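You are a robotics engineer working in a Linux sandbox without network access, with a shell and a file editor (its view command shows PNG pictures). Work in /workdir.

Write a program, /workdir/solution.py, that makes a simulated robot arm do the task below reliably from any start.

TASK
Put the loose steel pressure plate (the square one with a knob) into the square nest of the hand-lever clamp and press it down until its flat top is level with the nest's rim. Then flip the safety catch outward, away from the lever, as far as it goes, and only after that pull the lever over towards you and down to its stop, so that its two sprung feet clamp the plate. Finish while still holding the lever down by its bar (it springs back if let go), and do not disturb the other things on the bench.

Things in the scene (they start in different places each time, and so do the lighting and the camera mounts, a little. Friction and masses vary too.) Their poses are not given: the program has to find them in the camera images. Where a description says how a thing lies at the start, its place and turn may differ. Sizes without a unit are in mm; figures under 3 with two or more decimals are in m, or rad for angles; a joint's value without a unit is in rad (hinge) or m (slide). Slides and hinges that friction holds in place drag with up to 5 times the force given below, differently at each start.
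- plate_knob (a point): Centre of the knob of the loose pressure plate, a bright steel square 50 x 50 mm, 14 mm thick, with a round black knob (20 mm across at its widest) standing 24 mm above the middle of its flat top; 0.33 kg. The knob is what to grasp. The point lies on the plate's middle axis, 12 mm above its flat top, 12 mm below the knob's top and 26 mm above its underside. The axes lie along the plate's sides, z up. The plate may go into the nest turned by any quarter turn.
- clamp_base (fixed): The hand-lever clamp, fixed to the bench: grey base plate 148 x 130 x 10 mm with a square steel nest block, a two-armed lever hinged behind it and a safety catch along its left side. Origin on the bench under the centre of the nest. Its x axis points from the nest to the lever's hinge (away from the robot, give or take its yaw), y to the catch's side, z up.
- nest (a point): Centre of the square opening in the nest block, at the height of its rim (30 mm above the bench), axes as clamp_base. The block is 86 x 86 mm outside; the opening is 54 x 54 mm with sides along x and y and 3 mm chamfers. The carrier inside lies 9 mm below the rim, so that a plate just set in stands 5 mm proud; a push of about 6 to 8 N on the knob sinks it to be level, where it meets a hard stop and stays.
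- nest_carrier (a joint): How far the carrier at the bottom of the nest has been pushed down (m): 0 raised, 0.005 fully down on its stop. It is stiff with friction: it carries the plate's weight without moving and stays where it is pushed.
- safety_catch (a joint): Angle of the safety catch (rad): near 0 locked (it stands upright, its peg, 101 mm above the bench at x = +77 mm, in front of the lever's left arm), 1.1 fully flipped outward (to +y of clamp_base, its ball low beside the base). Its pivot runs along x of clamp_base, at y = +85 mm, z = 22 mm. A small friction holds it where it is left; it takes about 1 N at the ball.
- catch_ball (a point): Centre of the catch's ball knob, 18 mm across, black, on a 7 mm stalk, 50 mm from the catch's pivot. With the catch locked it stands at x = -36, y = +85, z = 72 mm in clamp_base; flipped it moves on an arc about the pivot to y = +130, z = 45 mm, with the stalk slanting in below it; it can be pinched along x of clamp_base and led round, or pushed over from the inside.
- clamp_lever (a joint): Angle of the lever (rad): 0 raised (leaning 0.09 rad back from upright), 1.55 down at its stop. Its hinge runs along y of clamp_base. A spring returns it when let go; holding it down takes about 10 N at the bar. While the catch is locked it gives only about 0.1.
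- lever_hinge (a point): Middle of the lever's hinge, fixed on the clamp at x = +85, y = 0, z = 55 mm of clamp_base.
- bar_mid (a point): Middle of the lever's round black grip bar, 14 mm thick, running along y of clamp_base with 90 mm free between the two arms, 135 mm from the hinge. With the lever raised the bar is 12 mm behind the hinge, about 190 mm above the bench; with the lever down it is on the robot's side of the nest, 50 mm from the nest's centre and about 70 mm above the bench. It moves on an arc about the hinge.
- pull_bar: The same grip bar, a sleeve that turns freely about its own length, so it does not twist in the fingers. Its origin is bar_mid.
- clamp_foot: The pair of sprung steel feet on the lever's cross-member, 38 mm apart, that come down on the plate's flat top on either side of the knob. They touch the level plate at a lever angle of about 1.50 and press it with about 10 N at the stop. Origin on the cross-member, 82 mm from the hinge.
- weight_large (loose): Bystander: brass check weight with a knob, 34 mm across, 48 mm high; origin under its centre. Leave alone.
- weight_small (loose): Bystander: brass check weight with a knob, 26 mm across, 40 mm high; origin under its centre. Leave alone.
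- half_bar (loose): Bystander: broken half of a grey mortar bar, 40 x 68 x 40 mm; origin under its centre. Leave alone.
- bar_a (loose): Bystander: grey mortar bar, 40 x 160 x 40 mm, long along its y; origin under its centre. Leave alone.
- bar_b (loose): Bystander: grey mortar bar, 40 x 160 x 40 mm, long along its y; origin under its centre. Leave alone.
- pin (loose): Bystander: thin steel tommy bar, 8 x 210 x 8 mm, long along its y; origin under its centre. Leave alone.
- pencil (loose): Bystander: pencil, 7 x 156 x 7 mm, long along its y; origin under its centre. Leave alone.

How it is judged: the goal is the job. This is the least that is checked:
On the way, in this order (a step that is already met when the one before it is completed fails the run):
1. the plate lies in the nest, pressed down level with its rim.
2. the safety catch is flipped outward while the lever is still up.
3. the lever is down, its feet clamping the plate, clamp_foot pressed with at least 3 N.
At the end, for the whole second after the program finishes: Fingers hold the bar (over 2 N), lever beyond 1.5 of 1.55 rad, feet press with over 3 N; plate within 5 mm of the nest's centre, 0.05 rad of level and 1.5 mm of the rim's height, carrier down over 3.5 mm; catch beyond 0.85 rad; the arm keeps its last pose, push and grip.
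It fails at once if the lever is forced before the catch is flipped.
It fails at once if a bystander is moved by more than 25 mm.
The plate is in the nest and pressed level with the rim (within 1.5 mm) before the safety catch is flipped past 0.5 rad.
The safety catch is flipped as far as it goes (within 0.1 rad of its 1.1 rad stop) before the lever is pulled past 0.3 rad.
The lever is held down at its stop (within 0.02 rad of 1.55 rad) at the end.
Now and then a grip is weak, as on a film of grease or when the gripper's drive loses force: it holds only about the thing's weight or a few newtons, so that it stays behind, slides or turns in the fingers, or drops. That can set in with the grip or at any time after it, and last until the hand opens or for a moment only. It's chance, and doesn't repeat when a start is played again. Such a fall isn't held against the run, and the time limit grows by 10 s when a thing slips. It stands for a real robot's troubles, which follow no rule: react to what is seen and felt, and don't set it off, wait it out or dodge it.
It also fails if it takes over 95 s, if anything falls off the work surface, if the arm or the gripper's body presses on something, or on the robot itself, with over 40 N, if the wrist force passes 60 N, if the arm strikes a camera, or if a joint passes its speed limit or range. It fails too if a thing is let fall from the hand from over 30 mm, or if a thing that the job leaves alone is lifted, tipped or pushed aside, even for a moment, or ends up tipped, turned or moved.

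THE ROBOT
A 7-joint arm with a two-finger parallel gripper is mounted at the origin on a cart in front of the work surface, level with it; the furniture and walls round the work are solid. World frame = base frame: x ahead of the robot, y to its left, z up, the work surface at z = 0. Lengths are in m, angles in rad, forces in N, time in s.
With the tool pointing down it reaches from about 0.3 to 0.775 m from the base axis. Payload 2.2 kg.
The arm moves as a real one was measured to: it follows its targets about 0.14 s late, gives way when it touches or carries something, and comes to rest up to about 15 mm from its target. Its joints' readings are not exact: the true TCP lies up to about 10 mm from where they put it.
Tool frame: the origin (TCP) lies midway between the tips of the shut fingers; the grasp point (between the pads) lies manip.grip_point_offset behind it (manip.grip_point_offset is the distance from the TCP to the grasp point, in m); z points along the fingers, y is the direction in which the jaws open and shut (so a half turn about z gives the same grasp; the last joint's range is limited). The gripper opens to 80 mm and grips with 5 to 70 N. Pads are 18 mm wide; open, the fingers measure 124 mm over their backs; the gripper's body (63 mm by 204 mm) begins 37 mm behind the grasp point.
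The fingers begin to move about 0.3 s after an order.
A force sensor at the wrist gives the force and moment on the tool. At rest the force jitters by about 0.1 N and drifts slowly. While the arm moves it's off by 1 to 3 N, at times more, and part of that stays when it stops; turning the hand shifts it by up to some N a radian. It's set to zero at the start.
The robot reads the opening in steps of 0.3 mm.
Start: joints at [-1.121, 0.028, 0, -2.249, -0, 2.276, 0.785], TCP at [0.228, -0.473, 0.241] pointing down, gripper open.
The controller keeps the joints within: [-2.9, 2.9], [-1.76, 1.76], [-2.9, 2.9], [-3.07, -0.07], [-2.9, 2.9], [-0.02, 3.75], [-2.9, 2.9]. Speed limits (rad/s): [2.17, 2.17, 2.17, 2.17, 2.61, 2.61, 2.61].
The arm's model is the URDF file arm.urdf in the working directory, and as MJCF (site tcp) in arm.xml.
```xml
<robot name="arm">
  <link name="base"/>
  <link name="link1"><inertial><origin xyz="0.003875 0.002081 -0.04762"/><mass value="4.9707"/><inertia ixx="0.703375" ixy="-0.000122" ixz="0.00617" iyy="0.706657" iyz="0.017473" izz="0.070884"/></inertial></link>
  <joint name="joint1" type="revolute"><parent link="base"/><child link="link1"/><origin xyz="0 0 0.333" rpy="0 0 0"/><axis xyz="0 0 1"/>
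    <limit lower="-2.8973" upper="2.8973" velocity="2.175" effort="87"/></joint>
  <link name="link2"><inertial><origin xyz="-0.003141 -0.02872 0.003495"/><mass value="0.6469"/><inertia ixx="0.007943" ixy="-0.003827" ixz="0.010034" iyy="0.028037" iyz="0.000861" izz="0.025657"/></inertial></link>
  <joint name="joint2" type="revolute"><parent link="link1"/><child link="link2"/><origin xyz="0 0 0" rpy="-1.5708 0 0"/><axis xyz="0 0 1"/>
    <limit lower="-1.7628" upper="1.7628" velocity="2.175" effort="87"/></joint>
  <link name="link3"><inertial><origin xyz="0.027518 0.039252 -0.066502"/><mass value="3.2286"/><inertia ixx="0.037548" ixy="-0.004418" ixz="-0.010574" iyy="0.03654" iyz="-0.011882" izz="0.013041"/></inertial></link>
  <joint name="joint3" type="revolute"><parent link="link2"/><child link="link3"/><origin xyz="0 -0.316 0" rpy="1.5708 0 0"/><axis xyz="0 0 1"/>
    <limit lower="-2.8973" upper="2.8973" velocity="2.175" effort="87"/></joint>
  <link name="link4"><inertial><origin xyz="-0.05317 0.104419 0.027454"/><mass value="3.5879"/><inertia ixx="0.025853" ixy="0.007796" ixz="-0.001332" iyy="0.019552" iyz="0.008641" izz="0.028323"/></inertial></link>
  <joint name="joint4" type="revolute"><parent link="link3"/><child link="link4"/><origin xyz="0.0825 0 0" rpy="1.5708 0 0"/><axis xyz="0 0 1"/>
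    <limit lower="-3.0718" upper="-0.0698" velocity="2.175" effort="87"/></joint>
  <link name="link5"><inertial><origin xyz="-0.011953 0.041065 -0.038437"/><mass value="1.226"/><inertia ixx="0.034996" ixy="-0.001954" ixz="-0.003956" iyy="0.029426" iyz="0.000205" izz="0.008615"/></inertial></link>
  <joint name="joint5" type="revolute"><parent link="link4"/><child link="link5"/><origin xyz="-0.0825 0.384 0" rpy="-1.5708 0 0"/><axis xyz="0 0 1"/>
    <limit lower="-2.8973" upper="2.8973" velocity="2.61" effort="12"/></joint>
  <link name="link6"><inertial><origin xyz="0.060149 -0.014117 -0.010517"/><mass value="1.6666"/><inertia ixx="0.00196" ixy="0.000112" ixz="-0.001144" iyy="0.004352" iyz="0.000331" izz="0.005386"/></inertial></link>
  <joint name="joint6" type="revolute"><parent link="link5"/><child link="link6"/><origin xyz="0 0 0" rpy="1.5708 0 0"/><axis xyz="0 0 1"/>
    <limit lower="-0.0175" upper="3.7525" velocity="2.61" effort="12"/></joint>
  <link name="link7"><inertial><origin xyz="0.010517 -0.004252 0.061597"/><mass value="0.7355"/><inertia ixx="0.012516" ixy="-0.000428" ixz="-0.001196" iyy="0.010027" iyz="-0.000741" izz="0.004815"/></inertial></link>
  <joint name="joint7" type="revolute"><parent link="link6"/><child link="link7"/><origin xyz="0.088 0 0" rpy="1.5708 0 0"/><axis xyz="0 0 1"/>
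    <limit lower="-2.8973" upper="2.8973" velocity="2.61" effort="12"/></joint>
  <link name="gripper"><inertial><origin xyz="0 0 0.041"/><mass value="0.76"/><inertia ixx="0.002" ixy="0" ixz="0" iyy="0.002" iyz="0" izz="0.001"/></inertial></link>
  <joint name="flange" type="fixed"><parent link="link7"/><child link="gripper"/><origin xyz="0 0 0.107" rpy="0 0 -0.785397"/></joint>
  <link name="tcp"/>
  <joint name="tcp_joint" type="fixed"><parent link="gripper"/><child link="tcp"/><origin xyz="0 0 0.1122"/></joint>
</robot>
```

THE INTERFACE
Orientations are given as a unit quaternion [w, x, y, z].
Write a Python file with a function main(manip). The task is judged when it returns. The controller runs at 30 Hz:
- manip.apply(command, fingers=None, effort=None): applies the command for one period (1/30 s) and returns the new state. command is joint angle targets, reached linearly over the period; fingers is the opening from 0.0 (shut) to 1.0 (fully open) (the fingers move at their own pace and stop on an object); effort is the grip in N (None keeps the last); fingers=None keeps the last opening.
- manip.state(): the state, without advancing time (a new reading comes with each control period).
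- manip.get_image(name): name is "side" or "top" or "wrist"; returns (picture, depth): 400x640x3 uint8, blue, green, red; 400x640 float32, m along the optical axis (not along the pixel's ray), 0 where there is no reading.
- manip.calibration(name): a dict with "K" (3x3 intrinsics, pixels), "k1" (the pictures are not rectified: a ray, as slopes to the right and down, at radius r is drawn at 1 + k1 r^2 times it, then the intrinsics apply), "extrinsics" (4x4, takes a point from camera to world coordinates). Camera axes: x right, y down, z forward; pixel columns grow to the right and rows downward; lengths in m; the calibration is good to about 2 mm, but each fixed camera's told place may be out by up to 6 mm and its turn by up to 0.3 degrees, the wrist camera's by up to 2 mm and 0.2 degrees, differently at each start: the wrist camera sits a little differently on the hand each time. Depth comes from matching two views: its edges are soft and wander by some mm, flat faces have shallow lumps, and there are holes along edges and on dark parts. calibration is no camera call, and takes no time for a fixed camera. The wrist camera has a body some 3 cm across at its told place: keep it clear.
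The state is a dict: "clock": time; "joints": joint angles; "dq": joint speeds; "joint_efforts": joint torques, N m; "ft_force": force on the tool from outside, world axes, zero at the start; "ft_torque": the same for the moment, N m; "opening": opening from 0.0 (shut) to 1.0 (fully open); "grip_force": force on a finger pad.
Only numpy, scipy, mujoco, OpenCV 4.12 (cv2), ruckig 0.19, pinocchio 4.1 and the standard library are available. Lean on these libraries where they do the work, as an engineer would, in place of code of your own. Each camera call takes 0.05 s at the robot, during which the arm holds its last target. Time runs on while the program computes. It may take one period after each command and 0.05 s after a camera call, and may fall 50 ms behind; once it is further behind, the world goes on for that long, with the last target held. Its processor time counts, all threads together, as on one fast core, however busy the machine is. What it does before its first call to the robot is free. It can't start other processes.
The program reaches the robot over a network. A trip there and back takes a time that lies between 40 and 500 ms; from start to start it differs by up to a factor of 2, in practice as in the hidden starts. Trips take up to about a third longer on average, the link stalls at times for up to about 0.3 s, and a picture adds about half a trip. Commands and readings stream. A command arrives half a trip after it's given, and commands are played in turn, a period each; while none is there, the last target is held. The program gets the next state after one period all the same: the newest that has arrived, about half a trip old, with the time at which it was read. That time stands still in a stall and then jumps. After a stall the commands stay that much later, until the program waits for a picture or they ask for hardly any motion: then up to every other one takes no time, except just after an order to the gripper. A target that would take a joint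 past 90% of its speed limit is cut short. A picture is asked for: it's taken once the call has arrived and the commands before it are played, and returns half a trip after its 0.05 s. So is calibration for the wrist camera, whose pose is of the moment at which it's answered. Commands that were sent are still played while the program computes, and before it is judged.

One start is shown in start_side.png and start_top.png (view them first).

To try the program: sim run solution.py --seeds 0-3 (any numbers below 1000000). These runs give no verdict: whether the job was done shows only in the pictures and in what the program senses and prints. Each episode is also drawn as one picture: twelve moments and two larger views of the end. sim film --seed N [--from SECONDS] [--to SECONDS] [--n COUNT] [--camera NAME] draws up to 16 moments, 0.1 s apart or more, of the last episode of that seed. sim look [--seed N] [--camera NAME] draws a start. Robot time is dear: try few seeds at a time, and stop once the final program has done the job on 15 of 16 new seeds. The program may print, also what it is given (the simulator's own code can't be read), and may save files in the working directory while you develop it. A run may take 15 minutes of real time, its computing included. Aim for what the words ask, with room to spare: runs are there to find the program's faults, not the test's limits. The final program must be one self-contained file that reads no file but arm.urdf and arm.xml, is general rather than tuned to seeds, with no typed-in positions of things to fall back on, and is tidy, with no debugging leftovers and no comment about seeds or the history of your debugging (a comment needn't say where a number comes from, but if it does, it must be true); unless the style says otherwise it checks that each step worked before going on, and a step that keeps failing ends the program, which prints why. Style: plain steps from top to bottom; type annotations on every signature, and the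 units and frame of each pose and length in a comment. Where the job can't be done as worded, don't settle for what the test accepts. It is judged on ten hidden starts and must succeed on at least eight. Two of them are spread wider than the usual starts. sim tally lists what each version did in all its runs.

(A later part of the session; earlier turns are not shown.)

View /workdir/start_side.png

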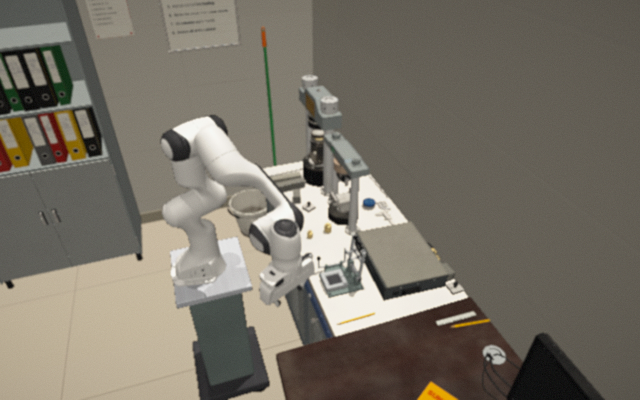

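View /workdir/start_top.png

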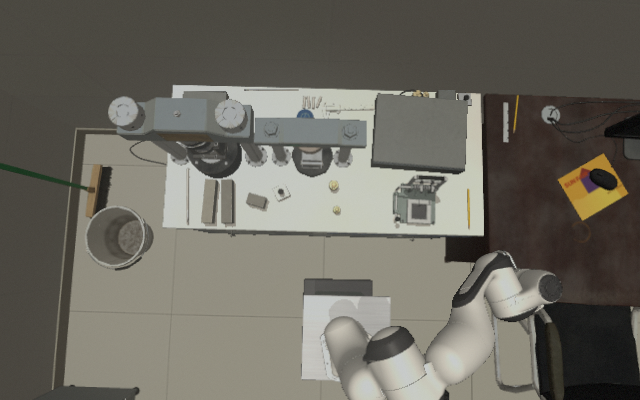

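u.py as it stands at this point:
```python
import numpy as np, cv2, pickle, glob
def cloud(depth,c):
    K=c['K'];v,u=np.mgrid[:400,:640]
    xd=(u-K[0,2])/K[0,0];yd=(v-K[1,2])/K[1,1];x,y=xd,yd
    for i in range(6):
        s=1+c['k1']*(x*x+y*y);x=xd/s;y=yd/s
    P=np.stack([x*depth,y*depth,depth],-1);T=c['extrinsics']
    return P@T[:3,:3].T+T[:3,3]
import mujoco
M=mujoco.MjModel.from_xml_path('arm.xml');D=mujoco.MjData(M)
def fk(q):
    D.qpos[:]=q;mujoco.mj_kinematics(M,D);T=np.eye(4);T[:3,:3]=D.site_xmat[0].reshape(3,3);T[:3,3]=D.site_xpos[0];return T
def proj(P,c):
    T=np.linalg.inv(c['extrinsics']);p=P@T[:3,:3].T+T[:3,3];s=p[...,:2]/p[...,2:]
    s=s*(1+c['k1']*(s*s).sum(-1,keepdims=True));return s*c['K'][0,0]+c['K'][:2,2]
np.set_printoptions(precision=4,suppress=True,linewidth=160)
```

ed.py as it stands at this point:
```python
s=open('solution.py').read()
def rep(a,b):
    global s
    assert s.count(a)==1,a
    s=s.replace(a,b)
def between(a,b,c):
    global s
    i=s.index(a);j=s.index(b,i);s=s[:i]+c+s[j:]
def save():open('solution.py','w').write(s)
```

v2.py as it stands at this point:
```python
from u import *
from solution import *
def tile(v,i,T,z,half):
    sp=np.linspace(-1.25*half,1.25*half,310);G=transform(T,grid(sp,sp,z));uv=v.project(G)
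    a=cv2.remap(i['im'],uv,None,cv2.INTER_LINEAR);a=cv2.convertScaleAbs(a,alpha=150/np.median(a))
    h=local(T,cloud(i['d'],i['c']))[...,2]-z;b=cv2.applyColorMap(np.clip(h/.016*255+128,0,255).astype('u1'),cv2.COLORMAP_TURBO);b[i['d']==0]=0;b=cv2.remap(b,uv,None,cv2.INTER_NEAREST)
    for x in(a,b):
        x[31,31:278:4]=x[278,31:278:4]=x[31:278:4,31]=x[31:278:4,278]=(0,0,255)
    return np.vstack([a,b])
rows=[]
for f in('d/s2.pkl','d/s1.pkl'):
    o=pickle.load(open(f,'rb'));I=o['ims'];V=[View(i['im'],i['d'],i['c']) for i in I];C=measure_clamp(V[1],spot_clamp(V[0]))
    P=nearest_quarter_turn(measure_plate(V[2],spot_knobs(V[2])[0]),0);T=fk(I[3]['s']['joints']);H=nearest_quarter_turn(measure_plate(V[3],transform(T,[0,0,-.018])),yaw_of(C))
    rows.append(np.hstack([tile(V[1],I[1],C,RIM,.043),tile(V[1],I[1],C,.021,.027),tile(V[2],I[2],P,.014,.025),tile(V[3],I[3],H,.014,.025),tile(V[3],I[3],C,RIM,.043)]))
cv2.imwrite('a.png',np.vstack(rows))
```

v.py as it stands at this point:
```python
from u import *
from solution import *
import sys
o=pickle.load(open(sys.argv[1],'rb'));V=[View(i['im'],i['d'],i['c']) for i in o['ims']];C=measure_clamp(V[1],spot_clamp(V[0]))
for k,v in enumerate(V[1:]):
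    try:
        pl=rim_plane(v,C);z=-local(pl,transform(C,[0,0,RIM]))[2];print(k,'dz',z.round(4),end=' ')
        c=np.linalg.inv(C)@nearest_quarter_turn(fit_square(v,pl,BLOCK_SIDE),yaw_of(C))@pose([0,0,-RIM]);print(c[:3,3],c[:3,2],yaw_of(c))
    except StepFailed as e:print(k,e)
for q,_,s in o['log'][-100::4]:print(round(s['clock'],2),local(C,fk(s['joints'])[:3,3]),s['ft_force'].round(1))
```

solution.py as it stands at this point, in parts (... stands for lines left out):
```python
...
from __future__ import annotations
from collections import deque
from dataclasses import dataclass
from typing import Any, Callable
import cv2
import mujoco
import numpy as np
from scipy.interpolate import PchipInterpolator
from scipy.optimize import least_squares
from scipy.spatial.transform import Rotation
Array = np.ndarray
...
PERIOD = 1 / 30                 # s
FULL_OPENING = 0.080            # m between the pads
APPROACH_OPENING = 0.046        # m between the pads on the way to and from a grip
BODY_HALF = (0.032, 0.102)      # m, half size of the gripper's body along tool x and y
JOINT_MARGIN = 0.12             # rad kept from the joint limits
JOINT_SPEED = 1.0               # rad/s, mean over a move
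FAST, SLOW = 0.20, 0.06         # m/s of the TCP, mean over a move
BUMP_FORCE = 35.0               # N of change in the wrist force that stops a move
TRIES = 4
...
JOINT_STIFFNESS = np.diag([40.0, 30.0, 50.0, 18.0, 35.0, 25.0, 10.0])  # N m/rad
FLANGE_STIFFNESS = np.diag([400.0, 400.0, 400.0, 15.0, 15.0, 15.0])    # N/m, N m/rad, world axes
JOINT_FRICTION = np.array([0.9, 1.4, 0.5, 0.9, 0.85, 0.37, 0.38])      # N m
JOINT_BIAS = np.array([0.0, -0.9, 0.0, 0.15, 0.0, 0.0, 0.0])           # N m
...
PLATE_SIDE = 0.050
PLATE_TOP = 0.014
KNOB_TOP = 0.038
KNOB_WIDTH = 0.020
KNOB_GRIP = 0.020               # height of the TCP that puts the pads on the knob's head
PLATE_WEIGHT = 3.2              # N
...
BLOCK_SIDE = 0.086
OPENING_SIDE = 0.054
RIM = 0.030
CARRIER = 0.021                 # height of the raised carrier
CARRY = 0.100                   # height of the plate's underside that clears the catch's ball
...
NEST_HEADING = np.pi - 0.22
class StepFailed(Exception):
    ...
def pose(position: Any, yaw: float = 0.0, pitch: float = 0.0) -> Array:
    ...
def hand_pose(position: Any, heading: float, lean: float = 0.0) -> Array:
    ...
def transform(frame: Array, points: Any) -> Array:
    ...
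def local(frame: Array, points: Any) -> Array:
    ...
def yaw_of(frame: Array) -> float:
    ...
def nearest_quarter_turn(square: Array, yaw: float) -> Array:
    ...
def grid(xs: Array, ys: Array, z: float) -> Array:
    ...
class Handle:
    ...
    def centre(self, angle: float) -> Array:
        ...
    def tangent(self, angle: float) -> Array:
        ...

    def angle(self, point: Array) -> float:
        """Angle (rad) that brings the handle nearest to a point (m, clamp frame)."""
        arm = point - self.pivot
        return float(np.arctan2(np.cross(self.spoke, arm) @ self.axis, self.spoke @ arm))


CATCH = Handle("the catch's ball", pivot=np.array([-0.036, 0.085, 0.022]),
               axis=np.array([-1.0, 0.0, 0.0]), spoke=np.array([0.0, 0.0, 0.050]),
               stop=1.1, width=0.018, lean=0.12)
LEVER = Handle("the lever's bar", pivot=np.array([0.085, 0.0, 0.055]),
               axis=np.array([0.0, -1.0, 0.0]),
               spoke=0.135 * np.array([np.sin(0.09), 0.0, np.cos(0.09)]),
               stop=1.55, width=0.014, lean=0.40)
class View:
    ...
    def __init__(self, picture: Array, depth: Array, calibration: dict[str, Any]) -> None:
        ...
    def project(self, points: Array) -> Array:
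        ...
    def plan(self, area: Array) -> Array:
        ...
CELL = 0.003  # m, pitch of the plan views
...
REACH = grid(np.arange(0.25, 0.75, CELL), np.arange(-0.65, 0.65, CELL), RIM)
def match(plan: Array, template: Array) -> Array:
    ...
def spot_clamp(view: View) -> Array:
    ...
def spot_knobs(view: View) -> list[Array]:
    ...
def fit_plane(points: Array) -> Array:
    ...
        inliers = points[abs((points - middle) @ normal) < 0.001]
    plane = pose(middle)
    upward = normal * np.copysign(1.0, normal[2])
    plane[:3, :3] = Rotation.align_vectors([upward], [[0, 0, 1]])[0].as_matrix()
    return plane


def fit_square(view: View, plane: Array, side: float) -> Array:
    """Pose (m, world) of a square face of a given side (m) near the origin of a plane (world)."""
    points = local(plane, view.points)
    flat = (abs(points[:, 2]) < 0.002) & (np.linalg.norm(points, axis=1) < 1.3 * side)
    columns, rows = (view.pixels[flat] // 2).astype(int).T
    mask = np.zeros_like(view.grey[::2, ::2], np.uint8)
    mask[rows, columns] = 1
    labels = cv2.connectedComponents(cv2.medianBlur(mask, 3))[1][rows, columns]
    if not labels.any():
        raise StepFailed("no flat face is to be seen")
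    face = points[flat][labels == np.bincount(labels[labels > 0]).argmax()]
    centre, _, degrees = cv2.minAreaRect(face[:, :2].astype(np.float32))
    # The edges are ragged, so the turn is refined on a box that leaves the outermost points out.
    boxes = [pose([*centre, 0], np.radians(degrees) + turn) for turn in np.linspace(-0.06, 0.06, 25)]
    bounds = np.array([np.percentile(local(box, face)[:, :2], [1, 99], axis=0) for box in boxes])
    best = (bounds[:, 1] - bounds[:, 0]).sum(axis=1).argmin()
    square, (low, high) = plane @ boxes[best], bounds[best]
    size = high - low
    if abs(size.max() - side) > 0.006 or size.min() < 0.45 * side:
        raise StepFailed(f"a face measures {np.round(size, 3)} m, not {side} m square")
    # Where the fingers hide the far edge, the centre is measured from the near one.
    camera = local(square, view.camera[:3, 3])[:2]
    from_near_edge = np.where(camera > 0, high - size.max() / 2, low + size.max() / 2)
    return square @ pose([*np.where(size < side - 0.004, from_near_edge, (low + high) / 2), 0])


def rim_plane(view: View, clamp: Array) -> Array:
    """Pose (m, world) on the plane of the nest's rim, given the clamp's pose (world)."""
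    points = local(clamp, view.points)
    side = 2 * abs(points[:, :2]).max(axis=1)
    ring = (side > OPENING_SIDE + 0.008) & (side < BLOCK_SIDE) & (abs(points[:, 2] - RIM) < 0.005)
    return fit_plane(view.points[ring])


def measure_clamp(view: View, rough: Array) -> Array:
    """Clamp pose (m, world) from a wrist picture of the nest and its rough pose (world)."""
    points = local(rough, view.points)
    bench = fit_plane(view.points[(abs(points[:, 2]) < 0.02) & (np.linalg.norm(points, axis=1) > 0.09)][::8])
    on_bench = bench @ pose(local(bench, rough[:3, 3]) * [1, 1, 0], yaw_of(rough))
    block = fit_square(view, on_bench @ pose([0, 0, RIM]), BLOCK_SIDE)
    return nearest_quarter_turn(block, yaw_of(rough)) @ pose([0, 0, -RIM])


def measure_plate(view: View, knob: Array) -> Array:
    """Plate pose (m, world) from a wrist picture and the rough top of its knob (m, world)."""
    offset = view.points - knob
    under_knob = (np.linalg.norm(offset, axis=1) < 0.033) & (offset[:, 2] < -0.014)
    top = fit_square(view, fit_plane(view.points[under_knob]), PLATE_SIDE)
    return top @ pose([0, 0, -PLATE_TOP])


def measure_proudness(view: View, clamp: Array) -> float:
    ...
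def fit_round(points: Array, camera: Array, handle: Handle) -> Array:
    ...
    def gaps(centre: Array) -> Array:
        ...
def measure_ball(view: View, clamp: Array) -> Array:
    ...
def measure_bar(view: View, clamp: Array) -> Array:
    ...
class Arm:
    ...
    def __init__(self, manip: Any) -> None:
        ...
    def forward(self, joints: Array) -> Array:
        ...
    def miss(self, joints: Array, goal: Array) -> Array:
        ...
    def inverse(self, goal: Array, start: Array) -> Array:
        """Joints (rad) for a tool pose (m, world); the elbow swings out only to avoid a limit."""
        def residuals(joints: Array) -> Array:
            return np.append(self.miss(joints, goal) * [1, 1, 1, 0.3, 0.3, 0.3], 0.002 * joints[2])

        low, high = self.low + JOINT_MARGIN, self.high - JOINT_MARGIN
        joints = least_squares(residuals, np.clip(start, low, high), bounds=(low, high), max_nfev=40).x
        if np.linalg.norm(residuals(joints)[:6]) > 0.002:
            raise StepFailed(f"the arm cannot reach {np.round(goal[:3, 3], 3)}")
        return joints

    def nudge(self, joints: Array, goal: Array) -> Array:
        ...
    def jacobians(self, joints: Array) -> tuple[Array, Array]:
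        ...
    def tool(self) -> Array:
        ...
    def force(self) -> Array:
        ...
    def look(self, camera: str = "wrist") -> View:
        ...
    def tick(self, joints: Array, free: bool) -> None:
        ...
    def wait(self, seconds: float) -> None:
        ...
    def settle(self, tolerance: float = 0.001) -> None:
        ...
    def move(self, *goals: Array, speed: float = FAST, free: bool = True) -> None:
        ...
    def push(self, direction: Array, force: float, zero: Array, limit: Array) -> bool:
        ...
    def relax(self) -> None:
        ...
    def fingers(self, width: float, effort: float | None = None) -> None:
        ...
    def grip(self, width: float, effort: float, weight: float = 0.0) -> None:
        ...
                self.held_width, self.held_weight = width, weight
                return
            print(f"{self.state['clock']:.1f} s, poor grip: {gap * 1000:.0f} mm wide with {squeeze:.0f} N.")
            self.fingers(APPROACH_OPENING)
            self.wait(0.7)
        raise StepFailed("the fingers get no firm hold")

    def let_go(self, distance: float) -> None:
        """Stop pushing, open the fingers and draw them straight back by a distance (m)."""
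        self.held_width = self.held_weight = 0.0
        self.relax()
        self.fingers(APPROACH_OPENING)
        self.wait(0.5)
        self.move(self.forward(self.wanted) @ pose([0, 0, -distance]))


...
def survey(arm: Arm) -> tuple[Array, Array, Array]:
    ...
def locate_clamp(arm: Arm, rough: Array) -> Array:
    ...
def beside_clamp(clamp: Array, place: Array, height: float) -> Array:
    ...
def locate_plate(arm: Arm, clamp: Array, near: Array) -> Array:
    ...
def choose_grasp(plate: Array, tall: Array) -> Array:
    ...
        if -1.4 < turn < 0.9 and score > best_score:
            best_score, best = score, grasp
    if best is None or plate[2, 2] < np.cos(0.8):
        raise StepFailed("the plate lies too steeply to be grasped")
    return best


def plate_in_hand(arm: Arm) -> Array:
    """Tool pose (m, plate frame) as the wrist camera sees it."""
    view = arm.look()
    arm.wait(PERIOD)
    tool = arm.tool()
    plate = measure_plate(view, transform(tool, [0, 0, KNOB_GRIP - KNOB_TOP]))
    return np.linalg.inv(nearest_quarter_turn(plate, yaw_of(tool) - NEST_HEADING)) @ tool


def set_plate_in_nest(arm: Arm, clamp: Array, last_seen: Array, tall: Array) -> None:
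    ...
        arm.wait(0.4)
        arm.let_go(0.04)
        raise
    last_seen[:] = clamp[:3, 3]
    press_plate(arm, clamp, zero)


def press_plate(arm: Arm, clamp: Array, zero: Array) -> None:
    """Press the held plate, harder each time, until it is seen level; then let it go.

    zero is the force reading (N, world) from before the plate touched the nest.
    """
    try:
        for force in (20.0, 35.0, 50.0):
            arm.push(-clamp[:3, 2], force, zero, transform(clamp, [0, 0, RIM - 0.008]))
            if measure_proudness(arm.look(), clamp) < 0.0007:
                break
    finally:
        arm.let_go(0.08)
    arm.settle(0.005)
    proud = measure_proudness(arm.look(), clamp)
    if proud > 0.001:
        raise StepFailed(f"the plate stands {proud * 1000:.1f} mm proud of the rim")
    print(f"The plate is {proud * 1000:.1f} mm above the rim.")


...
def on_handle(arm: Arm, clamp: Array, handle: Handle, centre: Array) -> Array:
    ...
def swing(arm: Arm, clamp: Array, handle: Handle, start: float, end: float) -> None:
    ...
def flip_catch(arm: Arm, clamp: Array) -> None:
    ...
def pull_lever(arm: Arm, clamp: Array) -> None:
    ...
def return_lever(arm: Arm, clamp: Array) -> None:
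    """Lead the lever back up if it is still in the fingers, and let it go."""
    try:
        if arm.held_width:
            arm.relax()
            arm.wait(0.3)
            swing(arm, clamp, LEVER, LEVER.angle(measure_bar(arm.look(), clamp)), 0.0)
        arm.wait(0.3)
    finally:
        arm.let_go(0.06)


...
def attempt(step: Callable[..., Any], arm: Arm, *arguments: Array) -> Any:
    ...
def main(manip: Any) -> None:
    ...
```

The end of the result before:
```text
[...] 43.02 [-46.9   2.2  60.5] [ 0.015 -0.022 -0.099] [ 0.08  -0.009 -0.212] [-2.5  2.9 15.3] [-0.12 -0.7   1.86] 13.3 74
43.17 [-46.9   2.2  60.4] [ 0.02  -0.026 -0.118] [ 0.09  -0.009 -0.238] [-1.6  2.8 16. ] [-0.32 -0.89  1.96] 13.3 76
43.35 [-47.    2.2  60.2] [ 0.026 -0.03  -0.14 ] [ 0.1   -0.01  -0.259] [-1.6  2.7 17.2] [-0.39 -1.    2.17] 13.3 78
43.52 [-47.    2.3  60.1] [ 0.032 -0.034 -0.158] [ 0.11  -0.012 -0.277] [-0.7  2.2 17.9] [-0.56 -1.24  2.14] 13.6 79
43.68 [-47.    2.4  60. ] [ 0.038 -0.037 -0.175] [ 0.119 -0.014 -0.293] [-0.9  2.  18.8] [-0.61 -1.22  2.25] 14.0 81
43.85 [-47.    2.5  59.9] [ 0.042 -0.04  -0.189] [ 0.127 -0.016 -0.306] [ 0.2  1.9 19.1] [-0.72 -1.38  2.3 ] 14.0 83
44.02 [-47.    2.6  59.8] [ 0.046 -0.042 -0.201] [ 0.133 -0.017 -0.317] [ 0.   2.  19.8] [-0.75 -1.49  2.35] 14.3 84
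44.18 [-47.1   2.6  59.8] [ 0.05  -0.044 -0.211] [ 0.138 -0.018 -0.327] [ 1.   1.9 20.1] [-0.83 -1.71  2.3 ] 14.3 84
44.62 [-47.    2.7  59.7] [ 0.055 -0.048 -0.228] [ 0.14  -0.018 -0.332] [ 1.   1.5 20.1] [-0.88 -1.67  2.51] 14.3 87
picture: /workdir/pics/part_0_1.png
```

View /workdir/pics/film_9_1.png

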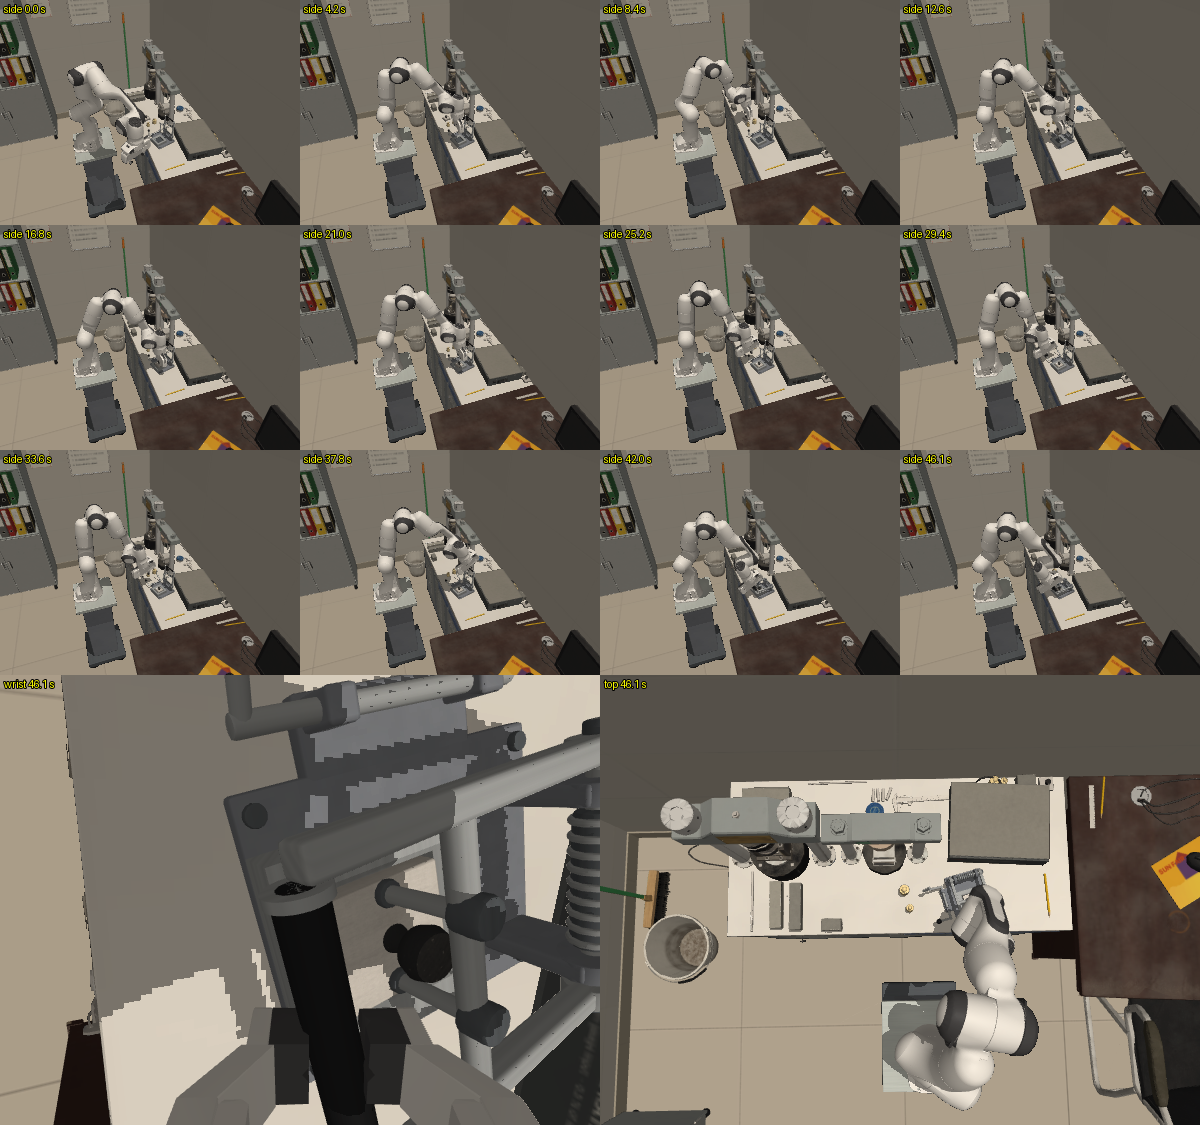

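```bash
cd /workdir; python - <<'E'
from u import *
o=pickle.load(open('d/s1.pkl','rb'))
for q,_,s in o['log'][-400::40]:print(round(s['clock'],1),q)
from ed import *
rep('''the elbow swings out only to avoid a limit."""''','''arm and forearm rolled as little as can be."""''')
rep('0.002 * joints[2])','0.002 * joints[[2, 4]])')
between('def fit_square','def rim_plane','''def fit_square(view: View, plane: Array, side: float) -> Array:
    """Pose (m, world) of a square face of a given side (m) near the origin of a plane (world)."""
    points = local(plane, view.points)
    flat = (abs(points[:, 2]) < 0.003) & (np.linalg.norm(points, axis=1) < 1.3 * side)
    columns, rows = (view.pixels[flat] // 2).astype(int).T
    mask = np.zeros_like(view.grey[::2, ::2], np.uint8)
    places = np.zeros((*mask.shape, 2), np.float32)  # m, plane frame
    mask[rows, columns], places[rows, columns] = 1, points[flat, :2]
    contours, _ = cv2.findContours(cv2.medianBlur(mask, 3), cv2.RETR_EXTERNAL, cv2.CHAIN_APPROX_NONE)
    if not contours:
        raise StepFailed("no flat face is to be seen")
    columns, rows = max(contours, key=cv2.contourArea)[:, 0].T
    outline = places[rows, columns][mask[rows, columns] > 0]
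    centre, size, degrees = cv2.minAreaRect(outline)
    if abs(max(size) - side) > 0.008 or min(size) < 0.4 * side:
        raise StepFailed(f"a face measures {np.round(size, 3)} m, not {side} m square")

    def gaps(guess: Array) -> Array:
        turned = (outline - guess[:2]) @ pose([0, 0, 0], guess[2])[:2, :2]
        return abs(turned).max(axis=1) - side / 2

    # The fingers may hide the far part, so the fit starts from the edges nearest the camera.
    box = pose([*centre, 0], np.radians(degrees))
    away = -np.sign(local(plane @ box, view.camera[:3, 3])[:2])
    x, y, _ = transform(box, [*(away * np.maximum(side - np.array(size), 0) / 2), 0])
    x, y, yaw = least_squares(gaps, [x, y, yaw_of(box)], loss="cauchy", f_scale=0.001,
                              x_scale=[0.001, 0.001, 0.03]).x
    return plane @ pose([x, y, 0], yaw)


''')
save()
E
python v2.py; python v.py d/s2.pkl | head -9;python v.py d/s1.pkl | head -9; python - <<'E'
from u import *
from solution import *
for f,ks in(('s1',[3]),('s2',[3,5,7,9]),('first',[4,6])):
    I=pickle.load(open(f'd/{f}.pkl','rb'))['ims']
    for k in ks:
        i=I[k];T=fk(i['s']['joints']);p=measure_plate(View(i['im'],i['d'],i['c']),transform(T,[0,0,-.018]));h=np.linalg.inv(nearest_quarter_turn(p,yaw_of(T)-NEST_HEADING))@T;print(f,h[:3,3],yaw_of(h)-NEST_HEADING)
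E
```

View /workdir/a.png

```text
30.7 [-0.0821  0.342   0.1067 -2.6872  0.5909  3.1661 -1.634 ]
32.0 [-0.0835  0.2323  0.0663 -2.7237  0.4913  3.118  -1.5707]
33.6 [-0.0325 -0.1294 -0.0124 -2.8506  0.5389  3.0026 -1.645 ]
34.9 [-0.2537  0.1123  0.0115 -2.2921  0.4821  2.7182 -1.7218]
36.5 [-0.1991  0.2339 -0.0078 -2.2466  0.6068  2.8095 -1.8314]
37.9 [-0.2018  0.1857 -0.0071 -2.2903  0.605   2.7951 -1.831 ]
39.2 [-0.25    0.1103  0.0097 -2.4025  0.6821  2.8269 -1.9404]
40.5 [-0.295   0.1589  0.0133 -2.5264  1.1541  2.92   -2.4681]
41.9 [-0.6678  0.337   0.3825 -2.4533  1.4284  3.041  -2.8115]
43.2 [-0.6895  0.428   0.3935 -2.3999  1.6929  3.0704 -2.8573]
0 dz 0.0001 [-0.     -0.0001  0.0001] [0.0008 0.0016 1.    ] 0.0006101997934489099
1 too little of a flat face is to be seen
2 dz -0.0005 [-0.0003  0.0004 -0.0005] [ 0.0004 -0.0006  1.    ] -0.015783651499911185
3 dz 0.0004 [0.0004 0.0002 0.0004] [ 0.0015 -0.0002  1.    ] -0.007606375392084036
4 dz -0.0001 [-0.0003  0.0003 -0.0001] [-0.0014 -0.0014  1.    ] -0.01628510394664109
5 dz 0.0004 [0.0006 0.0002 0.0004] [0.0004 0.0028 1.    ] -0.001477057703270941
6 dz 0.0001 [-0.0003  0.0005  0.0001] [-0.0009 -0.0001  1.    ] -0.014643594980505575
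7 dz 0.0005 [ 0.0003 -0.0005  0.0005] [-0.0007  0.0028  1.    ] -0.006165028877149676
8 dz 0.0 [-0.0002  0.0005  0.    ] [ 0.0008 -0.0006  1.    ] -0.012623138068300122
0 dz 0.0003 [-0.     -0.0002  0.0003] [-0.0008 -0.0009  1.    ] -0.0011190784400175009
1 too little of a flat face is to be seen
2 dz 0.0004 [-0.      0.0007  0.0004] [-0.0014 -0.0003  1.    ] -0.010112545352393433
3 dz -0.0004 [-0.0005  0.0013 -0.0004] [-0.0014 -0.0007  1.    ] -0.008294770401383971
4 dz 0.0003 [-0.      0.0006  0.0003] [-0.0005  0.0015  1.    ] -0.005122267937401502
5 dz 0.0009 [0.0009 0.0025 0.0009] [-0.0005 -0.0003  1.    ] 0.007317079621891229
6 dz -0.0008 6 a face measures [0.09  0.019] m, not 0.086 m square
7 dz 0.0012 [-0.0005 -0.0004  0.0012] [0.0006 0.0004 1.    ] -0.0149987661507458
8 dz -0.001 8 a face measures [0.051 0.076] m, not 0.086 m square
s1 [0.0015 0.0009 0.0202] -0.011646425552219508
s2 [ 0.0006 -0.0002  0.0212] 0.016851333257285273
s2 [ 0.0014 -0.0001  0.0201] 0.014811414132959833
s2 [ 0.0013 -0.0005  0.0198] 0.01135305410816656
s2 [ 0.0014 -0.0007  0.0199] 0.03581482527122892
first [ 0.0003 -0.0008  0.0176] 0.021763421853275844
first [ 0.0011 -0.0011  0.0194] -0.013969782044190193
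```

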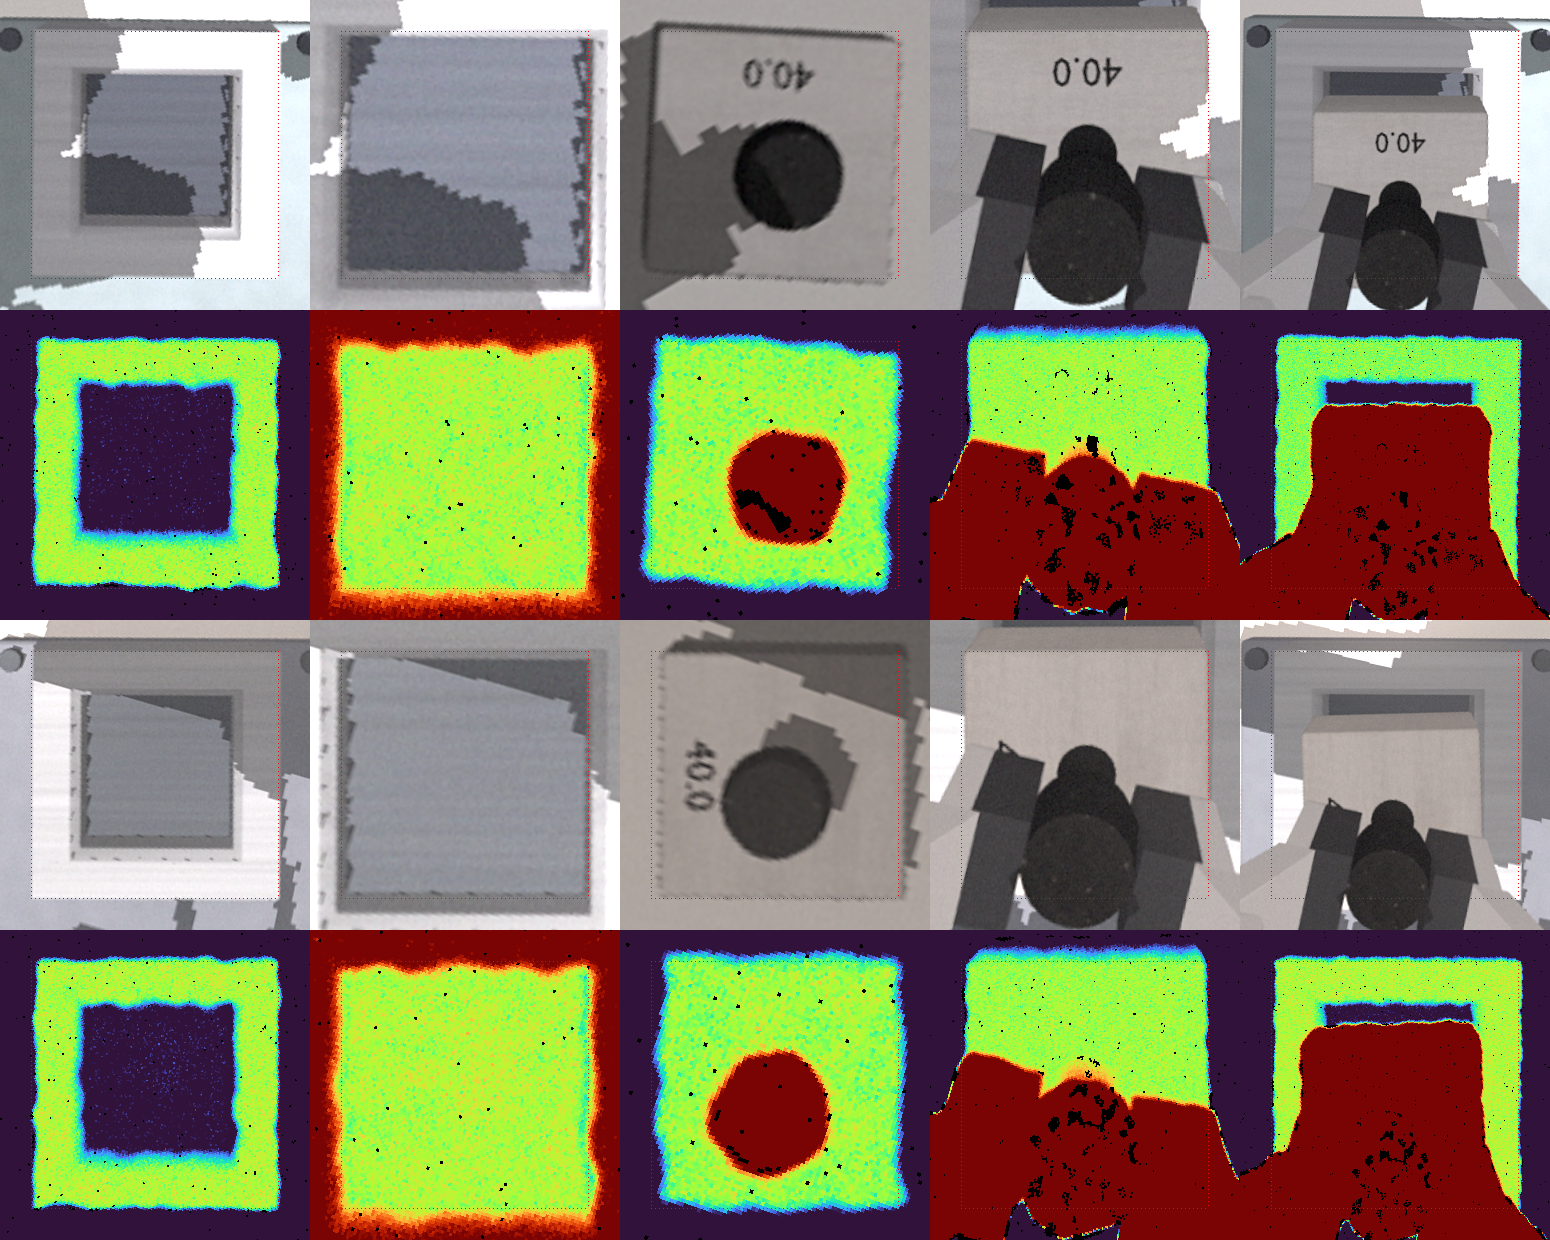

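```bash
cd /workdir; python - <<'E'
from ed import *
rep('''
    def gaps(guess: Array) -> Array:
        turned''','''    # Soft edges put the outline a good pixel inside the true one.
    inset = 1.3 * np.linalg.norm(view.camera[:3, 3] - plane[:3, 3]) / view.intrinsics[0, 0]  # m

    def gaps(guess: Array) -> Array:
        turned''')
rep('max(axis=1) - side / 2','max(axis=1) + inset - side / 2')
rep('''def measure_plate(''','''def remeasure_clamp(view: View, clamp: Array) -> Array:
    """Clamp pose (m, world) from a part of the rim; the pose given if too little of it shows."""
    try:
        block = fit_square(view, rim_plane(view, clamp), BLOCK_SIDE)
    except StepFailed:
        return clamp
    seen = nearest_quarter_turn(block, yaw_of(clamp)) @ pose([0, 0, -RIM])
    return seen if np.linalg.norm(local(clamp, seen[:3, 3])) < 0.007 else clamp


def measure_plate(''')
between('def plate_in_hand','def press_plate','''def pick_plate(arm: Arm, plate: Array, tall: Array) -> Array:
    """Grip the knob of the plate (pose, world) and return the tool pose (m, world) of the grip."""
    grasp = choose_grasp(plate, tall)
    arm.move(grasp @ pose([0, 0, -0.055]))
    arm.settle(0.005)
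    plate = measure_plate(arm.look(), transform(plate, [0, 0, KNOB_TOP]))
    grasp = nearest_quarter_turn(plate, yaw_of(grasp) - NEST_HEADING) @ KNOB_GRASP
    arm.move(grasp, speed=SLOW)
    arm.settle()
    arm.grip(KNOB_WIDTH, 60.0, PLATE_WEIGHT)
    return grasp


def plate_in_hand(view: View, tool: Array) -> Array:
    """Tool pose (m, plate frame) from a wrist picture and the tool's pose (m, world)."""
    plate = measure_plate(view, transform(tool, [0, 0, KNOB_GRIP - KNOB_TOP]))
    return np.linalg.inv(nearest_quarter_turn(plate, yaw_of(tool) - NEST_HEADING)) @ tool


def lower_into_nest(arm: Arm, clamp: Array) -> Array | None:
    """Lower the held plate onto the carrier of the clamp (pose, world).

    Returns the force reading (N, world) from just before it touched, or None, with the
    plate still above the rim, if it has turned too far in the fingers.
    """
    held = KNOB_GRASP  # tool pose, plate frame
    for _ in range(3):
        arm.move(clamp @ pose([0, 0, RIM + 0.010]) @ held, speed=1.5 * SLOW)
        arm.settle(0.003)
        view = arm.look()
        held = plate_in_hand(view, arm.tool())
        if Rotation.from_matrix(held[:3, :3] @ KNOB_GRASP[:3, :3].T).magnitude() > 0.13:
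            return None
        # With plate and nest taken from one picture, the camera's mounting error drops out.
        seated = remeasure_clamp(view, clamp) @ pose([0, 0, CARRIER]) @ held  # tool pose, world
        arm.move(pose([0, 0, RIM - CARRIER + 0.003]) @ seated, speed=SLOW / 3)
        arm.settle()
        zero = arm.force()
        arm.move(seated, speed=SLOW / 3)
        arm.push(-clamp[:3, 2], 8.0, zero, transform(seated, [0, 0, 0.004]))
        if local(seated, arm.tool()[:3, 3])[2] > -0.003:
            return zero
        print(f"{arm.state['clock']:.1f} s, the plate caught on the rim.")
    raise StepFailed("the plate does not go into the nest")


def seat_plate(arm: Arm, clamp: Array, last_seen: Array, tall: Array) -> None:
    """Fetch the plate, set it in the nest and press it level.

    The clamp's pose, the tall points and last_seen are in m, world; last_seen is kept up to
    date, so that a further try knows where to look.
    """
    plate = locate_plate(arm, clamp, last_seen)
    try:
        grasp = pick_plate(arm, plate, tall)
        lifted = pose([0, 0, CARRY - local(clamp, plate[:3, 3])[2]]) @ grasp  # tool poses, world
        beside = beside_clamp(clamp, plate[:3, 3], CARRY + KNOB_GRIP)
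        over_nest = clamp @ pose([0, 0, CARRY]) @ KNOB_GRASP
        arm.move(lifted)
        arm.move(beside, over_nest)
        zero = lower_into_nest(arm, clamp)
        if zero is None:
            arm.move(over_nest)
            arm.move(beside, lifted)
            arm.move(grasp, speed=1.5 * SLOW, free=False)
            raise StepFailed("the plate turned in the fingers and was put back")
    except StepFailed:
        last_seen[:] = arm.tool()[:3, 3]
        arm.let_go(0.04, pause=0.4)
        raise
    last_seen[:] = clamp[:3, 3]
    press_plate(arm, clamp, zero)


''')
rep('''    def let_go(self, distance: float) -> None:
        """Stop pushing, open the fingers and draw them straight back by a distance (m)."""
        self.held_width = self.held_weight = 0.0
''','''    def let_go(self, distance: float, pause: float = 0.0) -> None:
        """After a pause (s), stop pushing, open the fingers and draw back by a distance (m)."""
        self.held_width = self.held_weight = 0.0
        self.wait(pause)
''')
rep('''        arm.wait(0.3)
    finally:
        arm.let_go(0.06)''','''    finally:
        arm.let_go(0.06, pause=0.3)''')
rep('''CATCH = Handle(''','''KNOB_GRASP = hand_pose([0, 0, KNOB_GRIP], NEST_HEADING)  # tool pose (m, plate frame)
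CATCH = Handle(''')
save()
E
cat > kin.py <<'E'
from u import *
from solution import *
class Mn:
    grip_point_offset=.0088
    def __init__(s):s.q=np.array([-1.121,.028,0,-2.249,0,2.276,.785]);s.t=0;s.v=0;s.mar=9
    def state(s):return dict(joints=s.q,dq=s.q*0,opening=1,ft_force=np.zeros(3),clock=s.t)
    def apply(s,q,**k):
        q=s.a.wanted;s.v=max(s.v,abs(q-s.q).max()*30);s.q=q;s.t+=1/30;s.mar=min(s.mar,(q-s.a.low).min(),(s.a.high-q).min());return s.state()
for x in(.43,.52):
  for y,yaw in((-.35,-.5),(-.1,-.5),(-.2,0),(-.1,.5),(-.35,.5)):
    m=Mn();a=m.a=Arm(m);C=pose([x,y,0],yaw);v=[]
    try:locate_clamp(a,C)
    except AttributeError:pass
    def f():v.append(m.v);m.v=0
    f();a.move(C@KNOB_GRASP);a.move(C@pose([0,0,.1])@KNOB_GRASP);f()
    a.move(on_handle(a,C,CATCH,CATCH.centre(0)));f();swing(a,C,CATCH,0,1.3);f()
    a.move(C@hand_pose([-.04,.1,.2],np.pi/2,LEVER.lean),on_handle(a,C,LEVER,LEVER.centre(0)));f();swing(a,C,LEVER,0,1.55);f()
    g=a.forward(a.wanted)
    for i in range(40):g[:3,3]-=[.0004,0,.001];a.tick(a.nudge(a.wanted,g),False)
    f();print(x,y,yaw,np.round(v,1),round(m.mar,2),a.wanted.round(2),np.linalg.svd(a.jacobians(a.wanted)[0])[1][-1].round(3),round(m.t,1))
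E
python kin.py
```

```text
0.43 -0.35 -0.5 [1.4 0.5 1.3 0.2 0.8 0.5 0.1] 0.29 [-0.98  0.52  0.19 -2.57 -0.1   3.46 -1.01] 0.161 15.3
0.43 -0.1 -0.5 [1.6 0.7 1.4 0.2 0.9 1.3 0.2] 0.11 [-0.86  0.37  0.49 -2.6  -2.33  2.87  1.6 ] 0.128 16.3
0.43 -0.2 0 [1.5 0.6 1.3 0.3 1.  1.4 0.2] -0.02 [ 0.55  0.57 -0.89 -2.57  2.01  2.59 -2.91] 0.146 16.1
0.43 -0.1 0.5 [1.7 1.5 1.4 0.8 1.1 2.4 0.2] 0.09 [-1.26  0.52  0.67 -2.81 -0.22  3.4  -1.75] 0.105 21.6
0.43 -0.35 0.5 [1.9 1.  1.2 0.9 0.9 0.3 0.1] 0.05 [-1.39  0.58  0.53 -2.3   0.41  2.85 -2.62] 0.177 16.2
0.52 -0.35 -0.5 [1.5 0.5 1.3 0.1 0.8 0.3 0.1] 0.42 [-0.74  0.59  0.11 -2.35 -0.02  3.34 -0.93] 0.179 15.2
0.52 -0.1 -0.5 [1.6 0.6 1.4 0.2 1.  1.7 0.1] 0.27 [ 0.24  0.51 -0.3  -2.64  0.13  3.49 -0.42] 0.149 16.5
0.52 -0.2 0 [1.5 0.5 1.3 0.2 0.8 0.8 0.1] 0.35 [-0.89  0.55  0.38 -2.55 -0.11  3.4  -1.27] 0.154 15.5
0.52 -0.1 0.5 [1.5 0.5 1.3 0.3 1.1 1.6 0.1] 0.11 [-1.05  0.58  0.64 -2.57 -0.06  3.28 -1.76] 0.146 15.9
0.52 -0.35 0.5 [1.6 0.7 1.2 0.2 0.9 0.2 0.1] 0.12 [-1.19  0.68  0.46 -2.1   0.33  2.81 -2.43] 0.181 15.4
```

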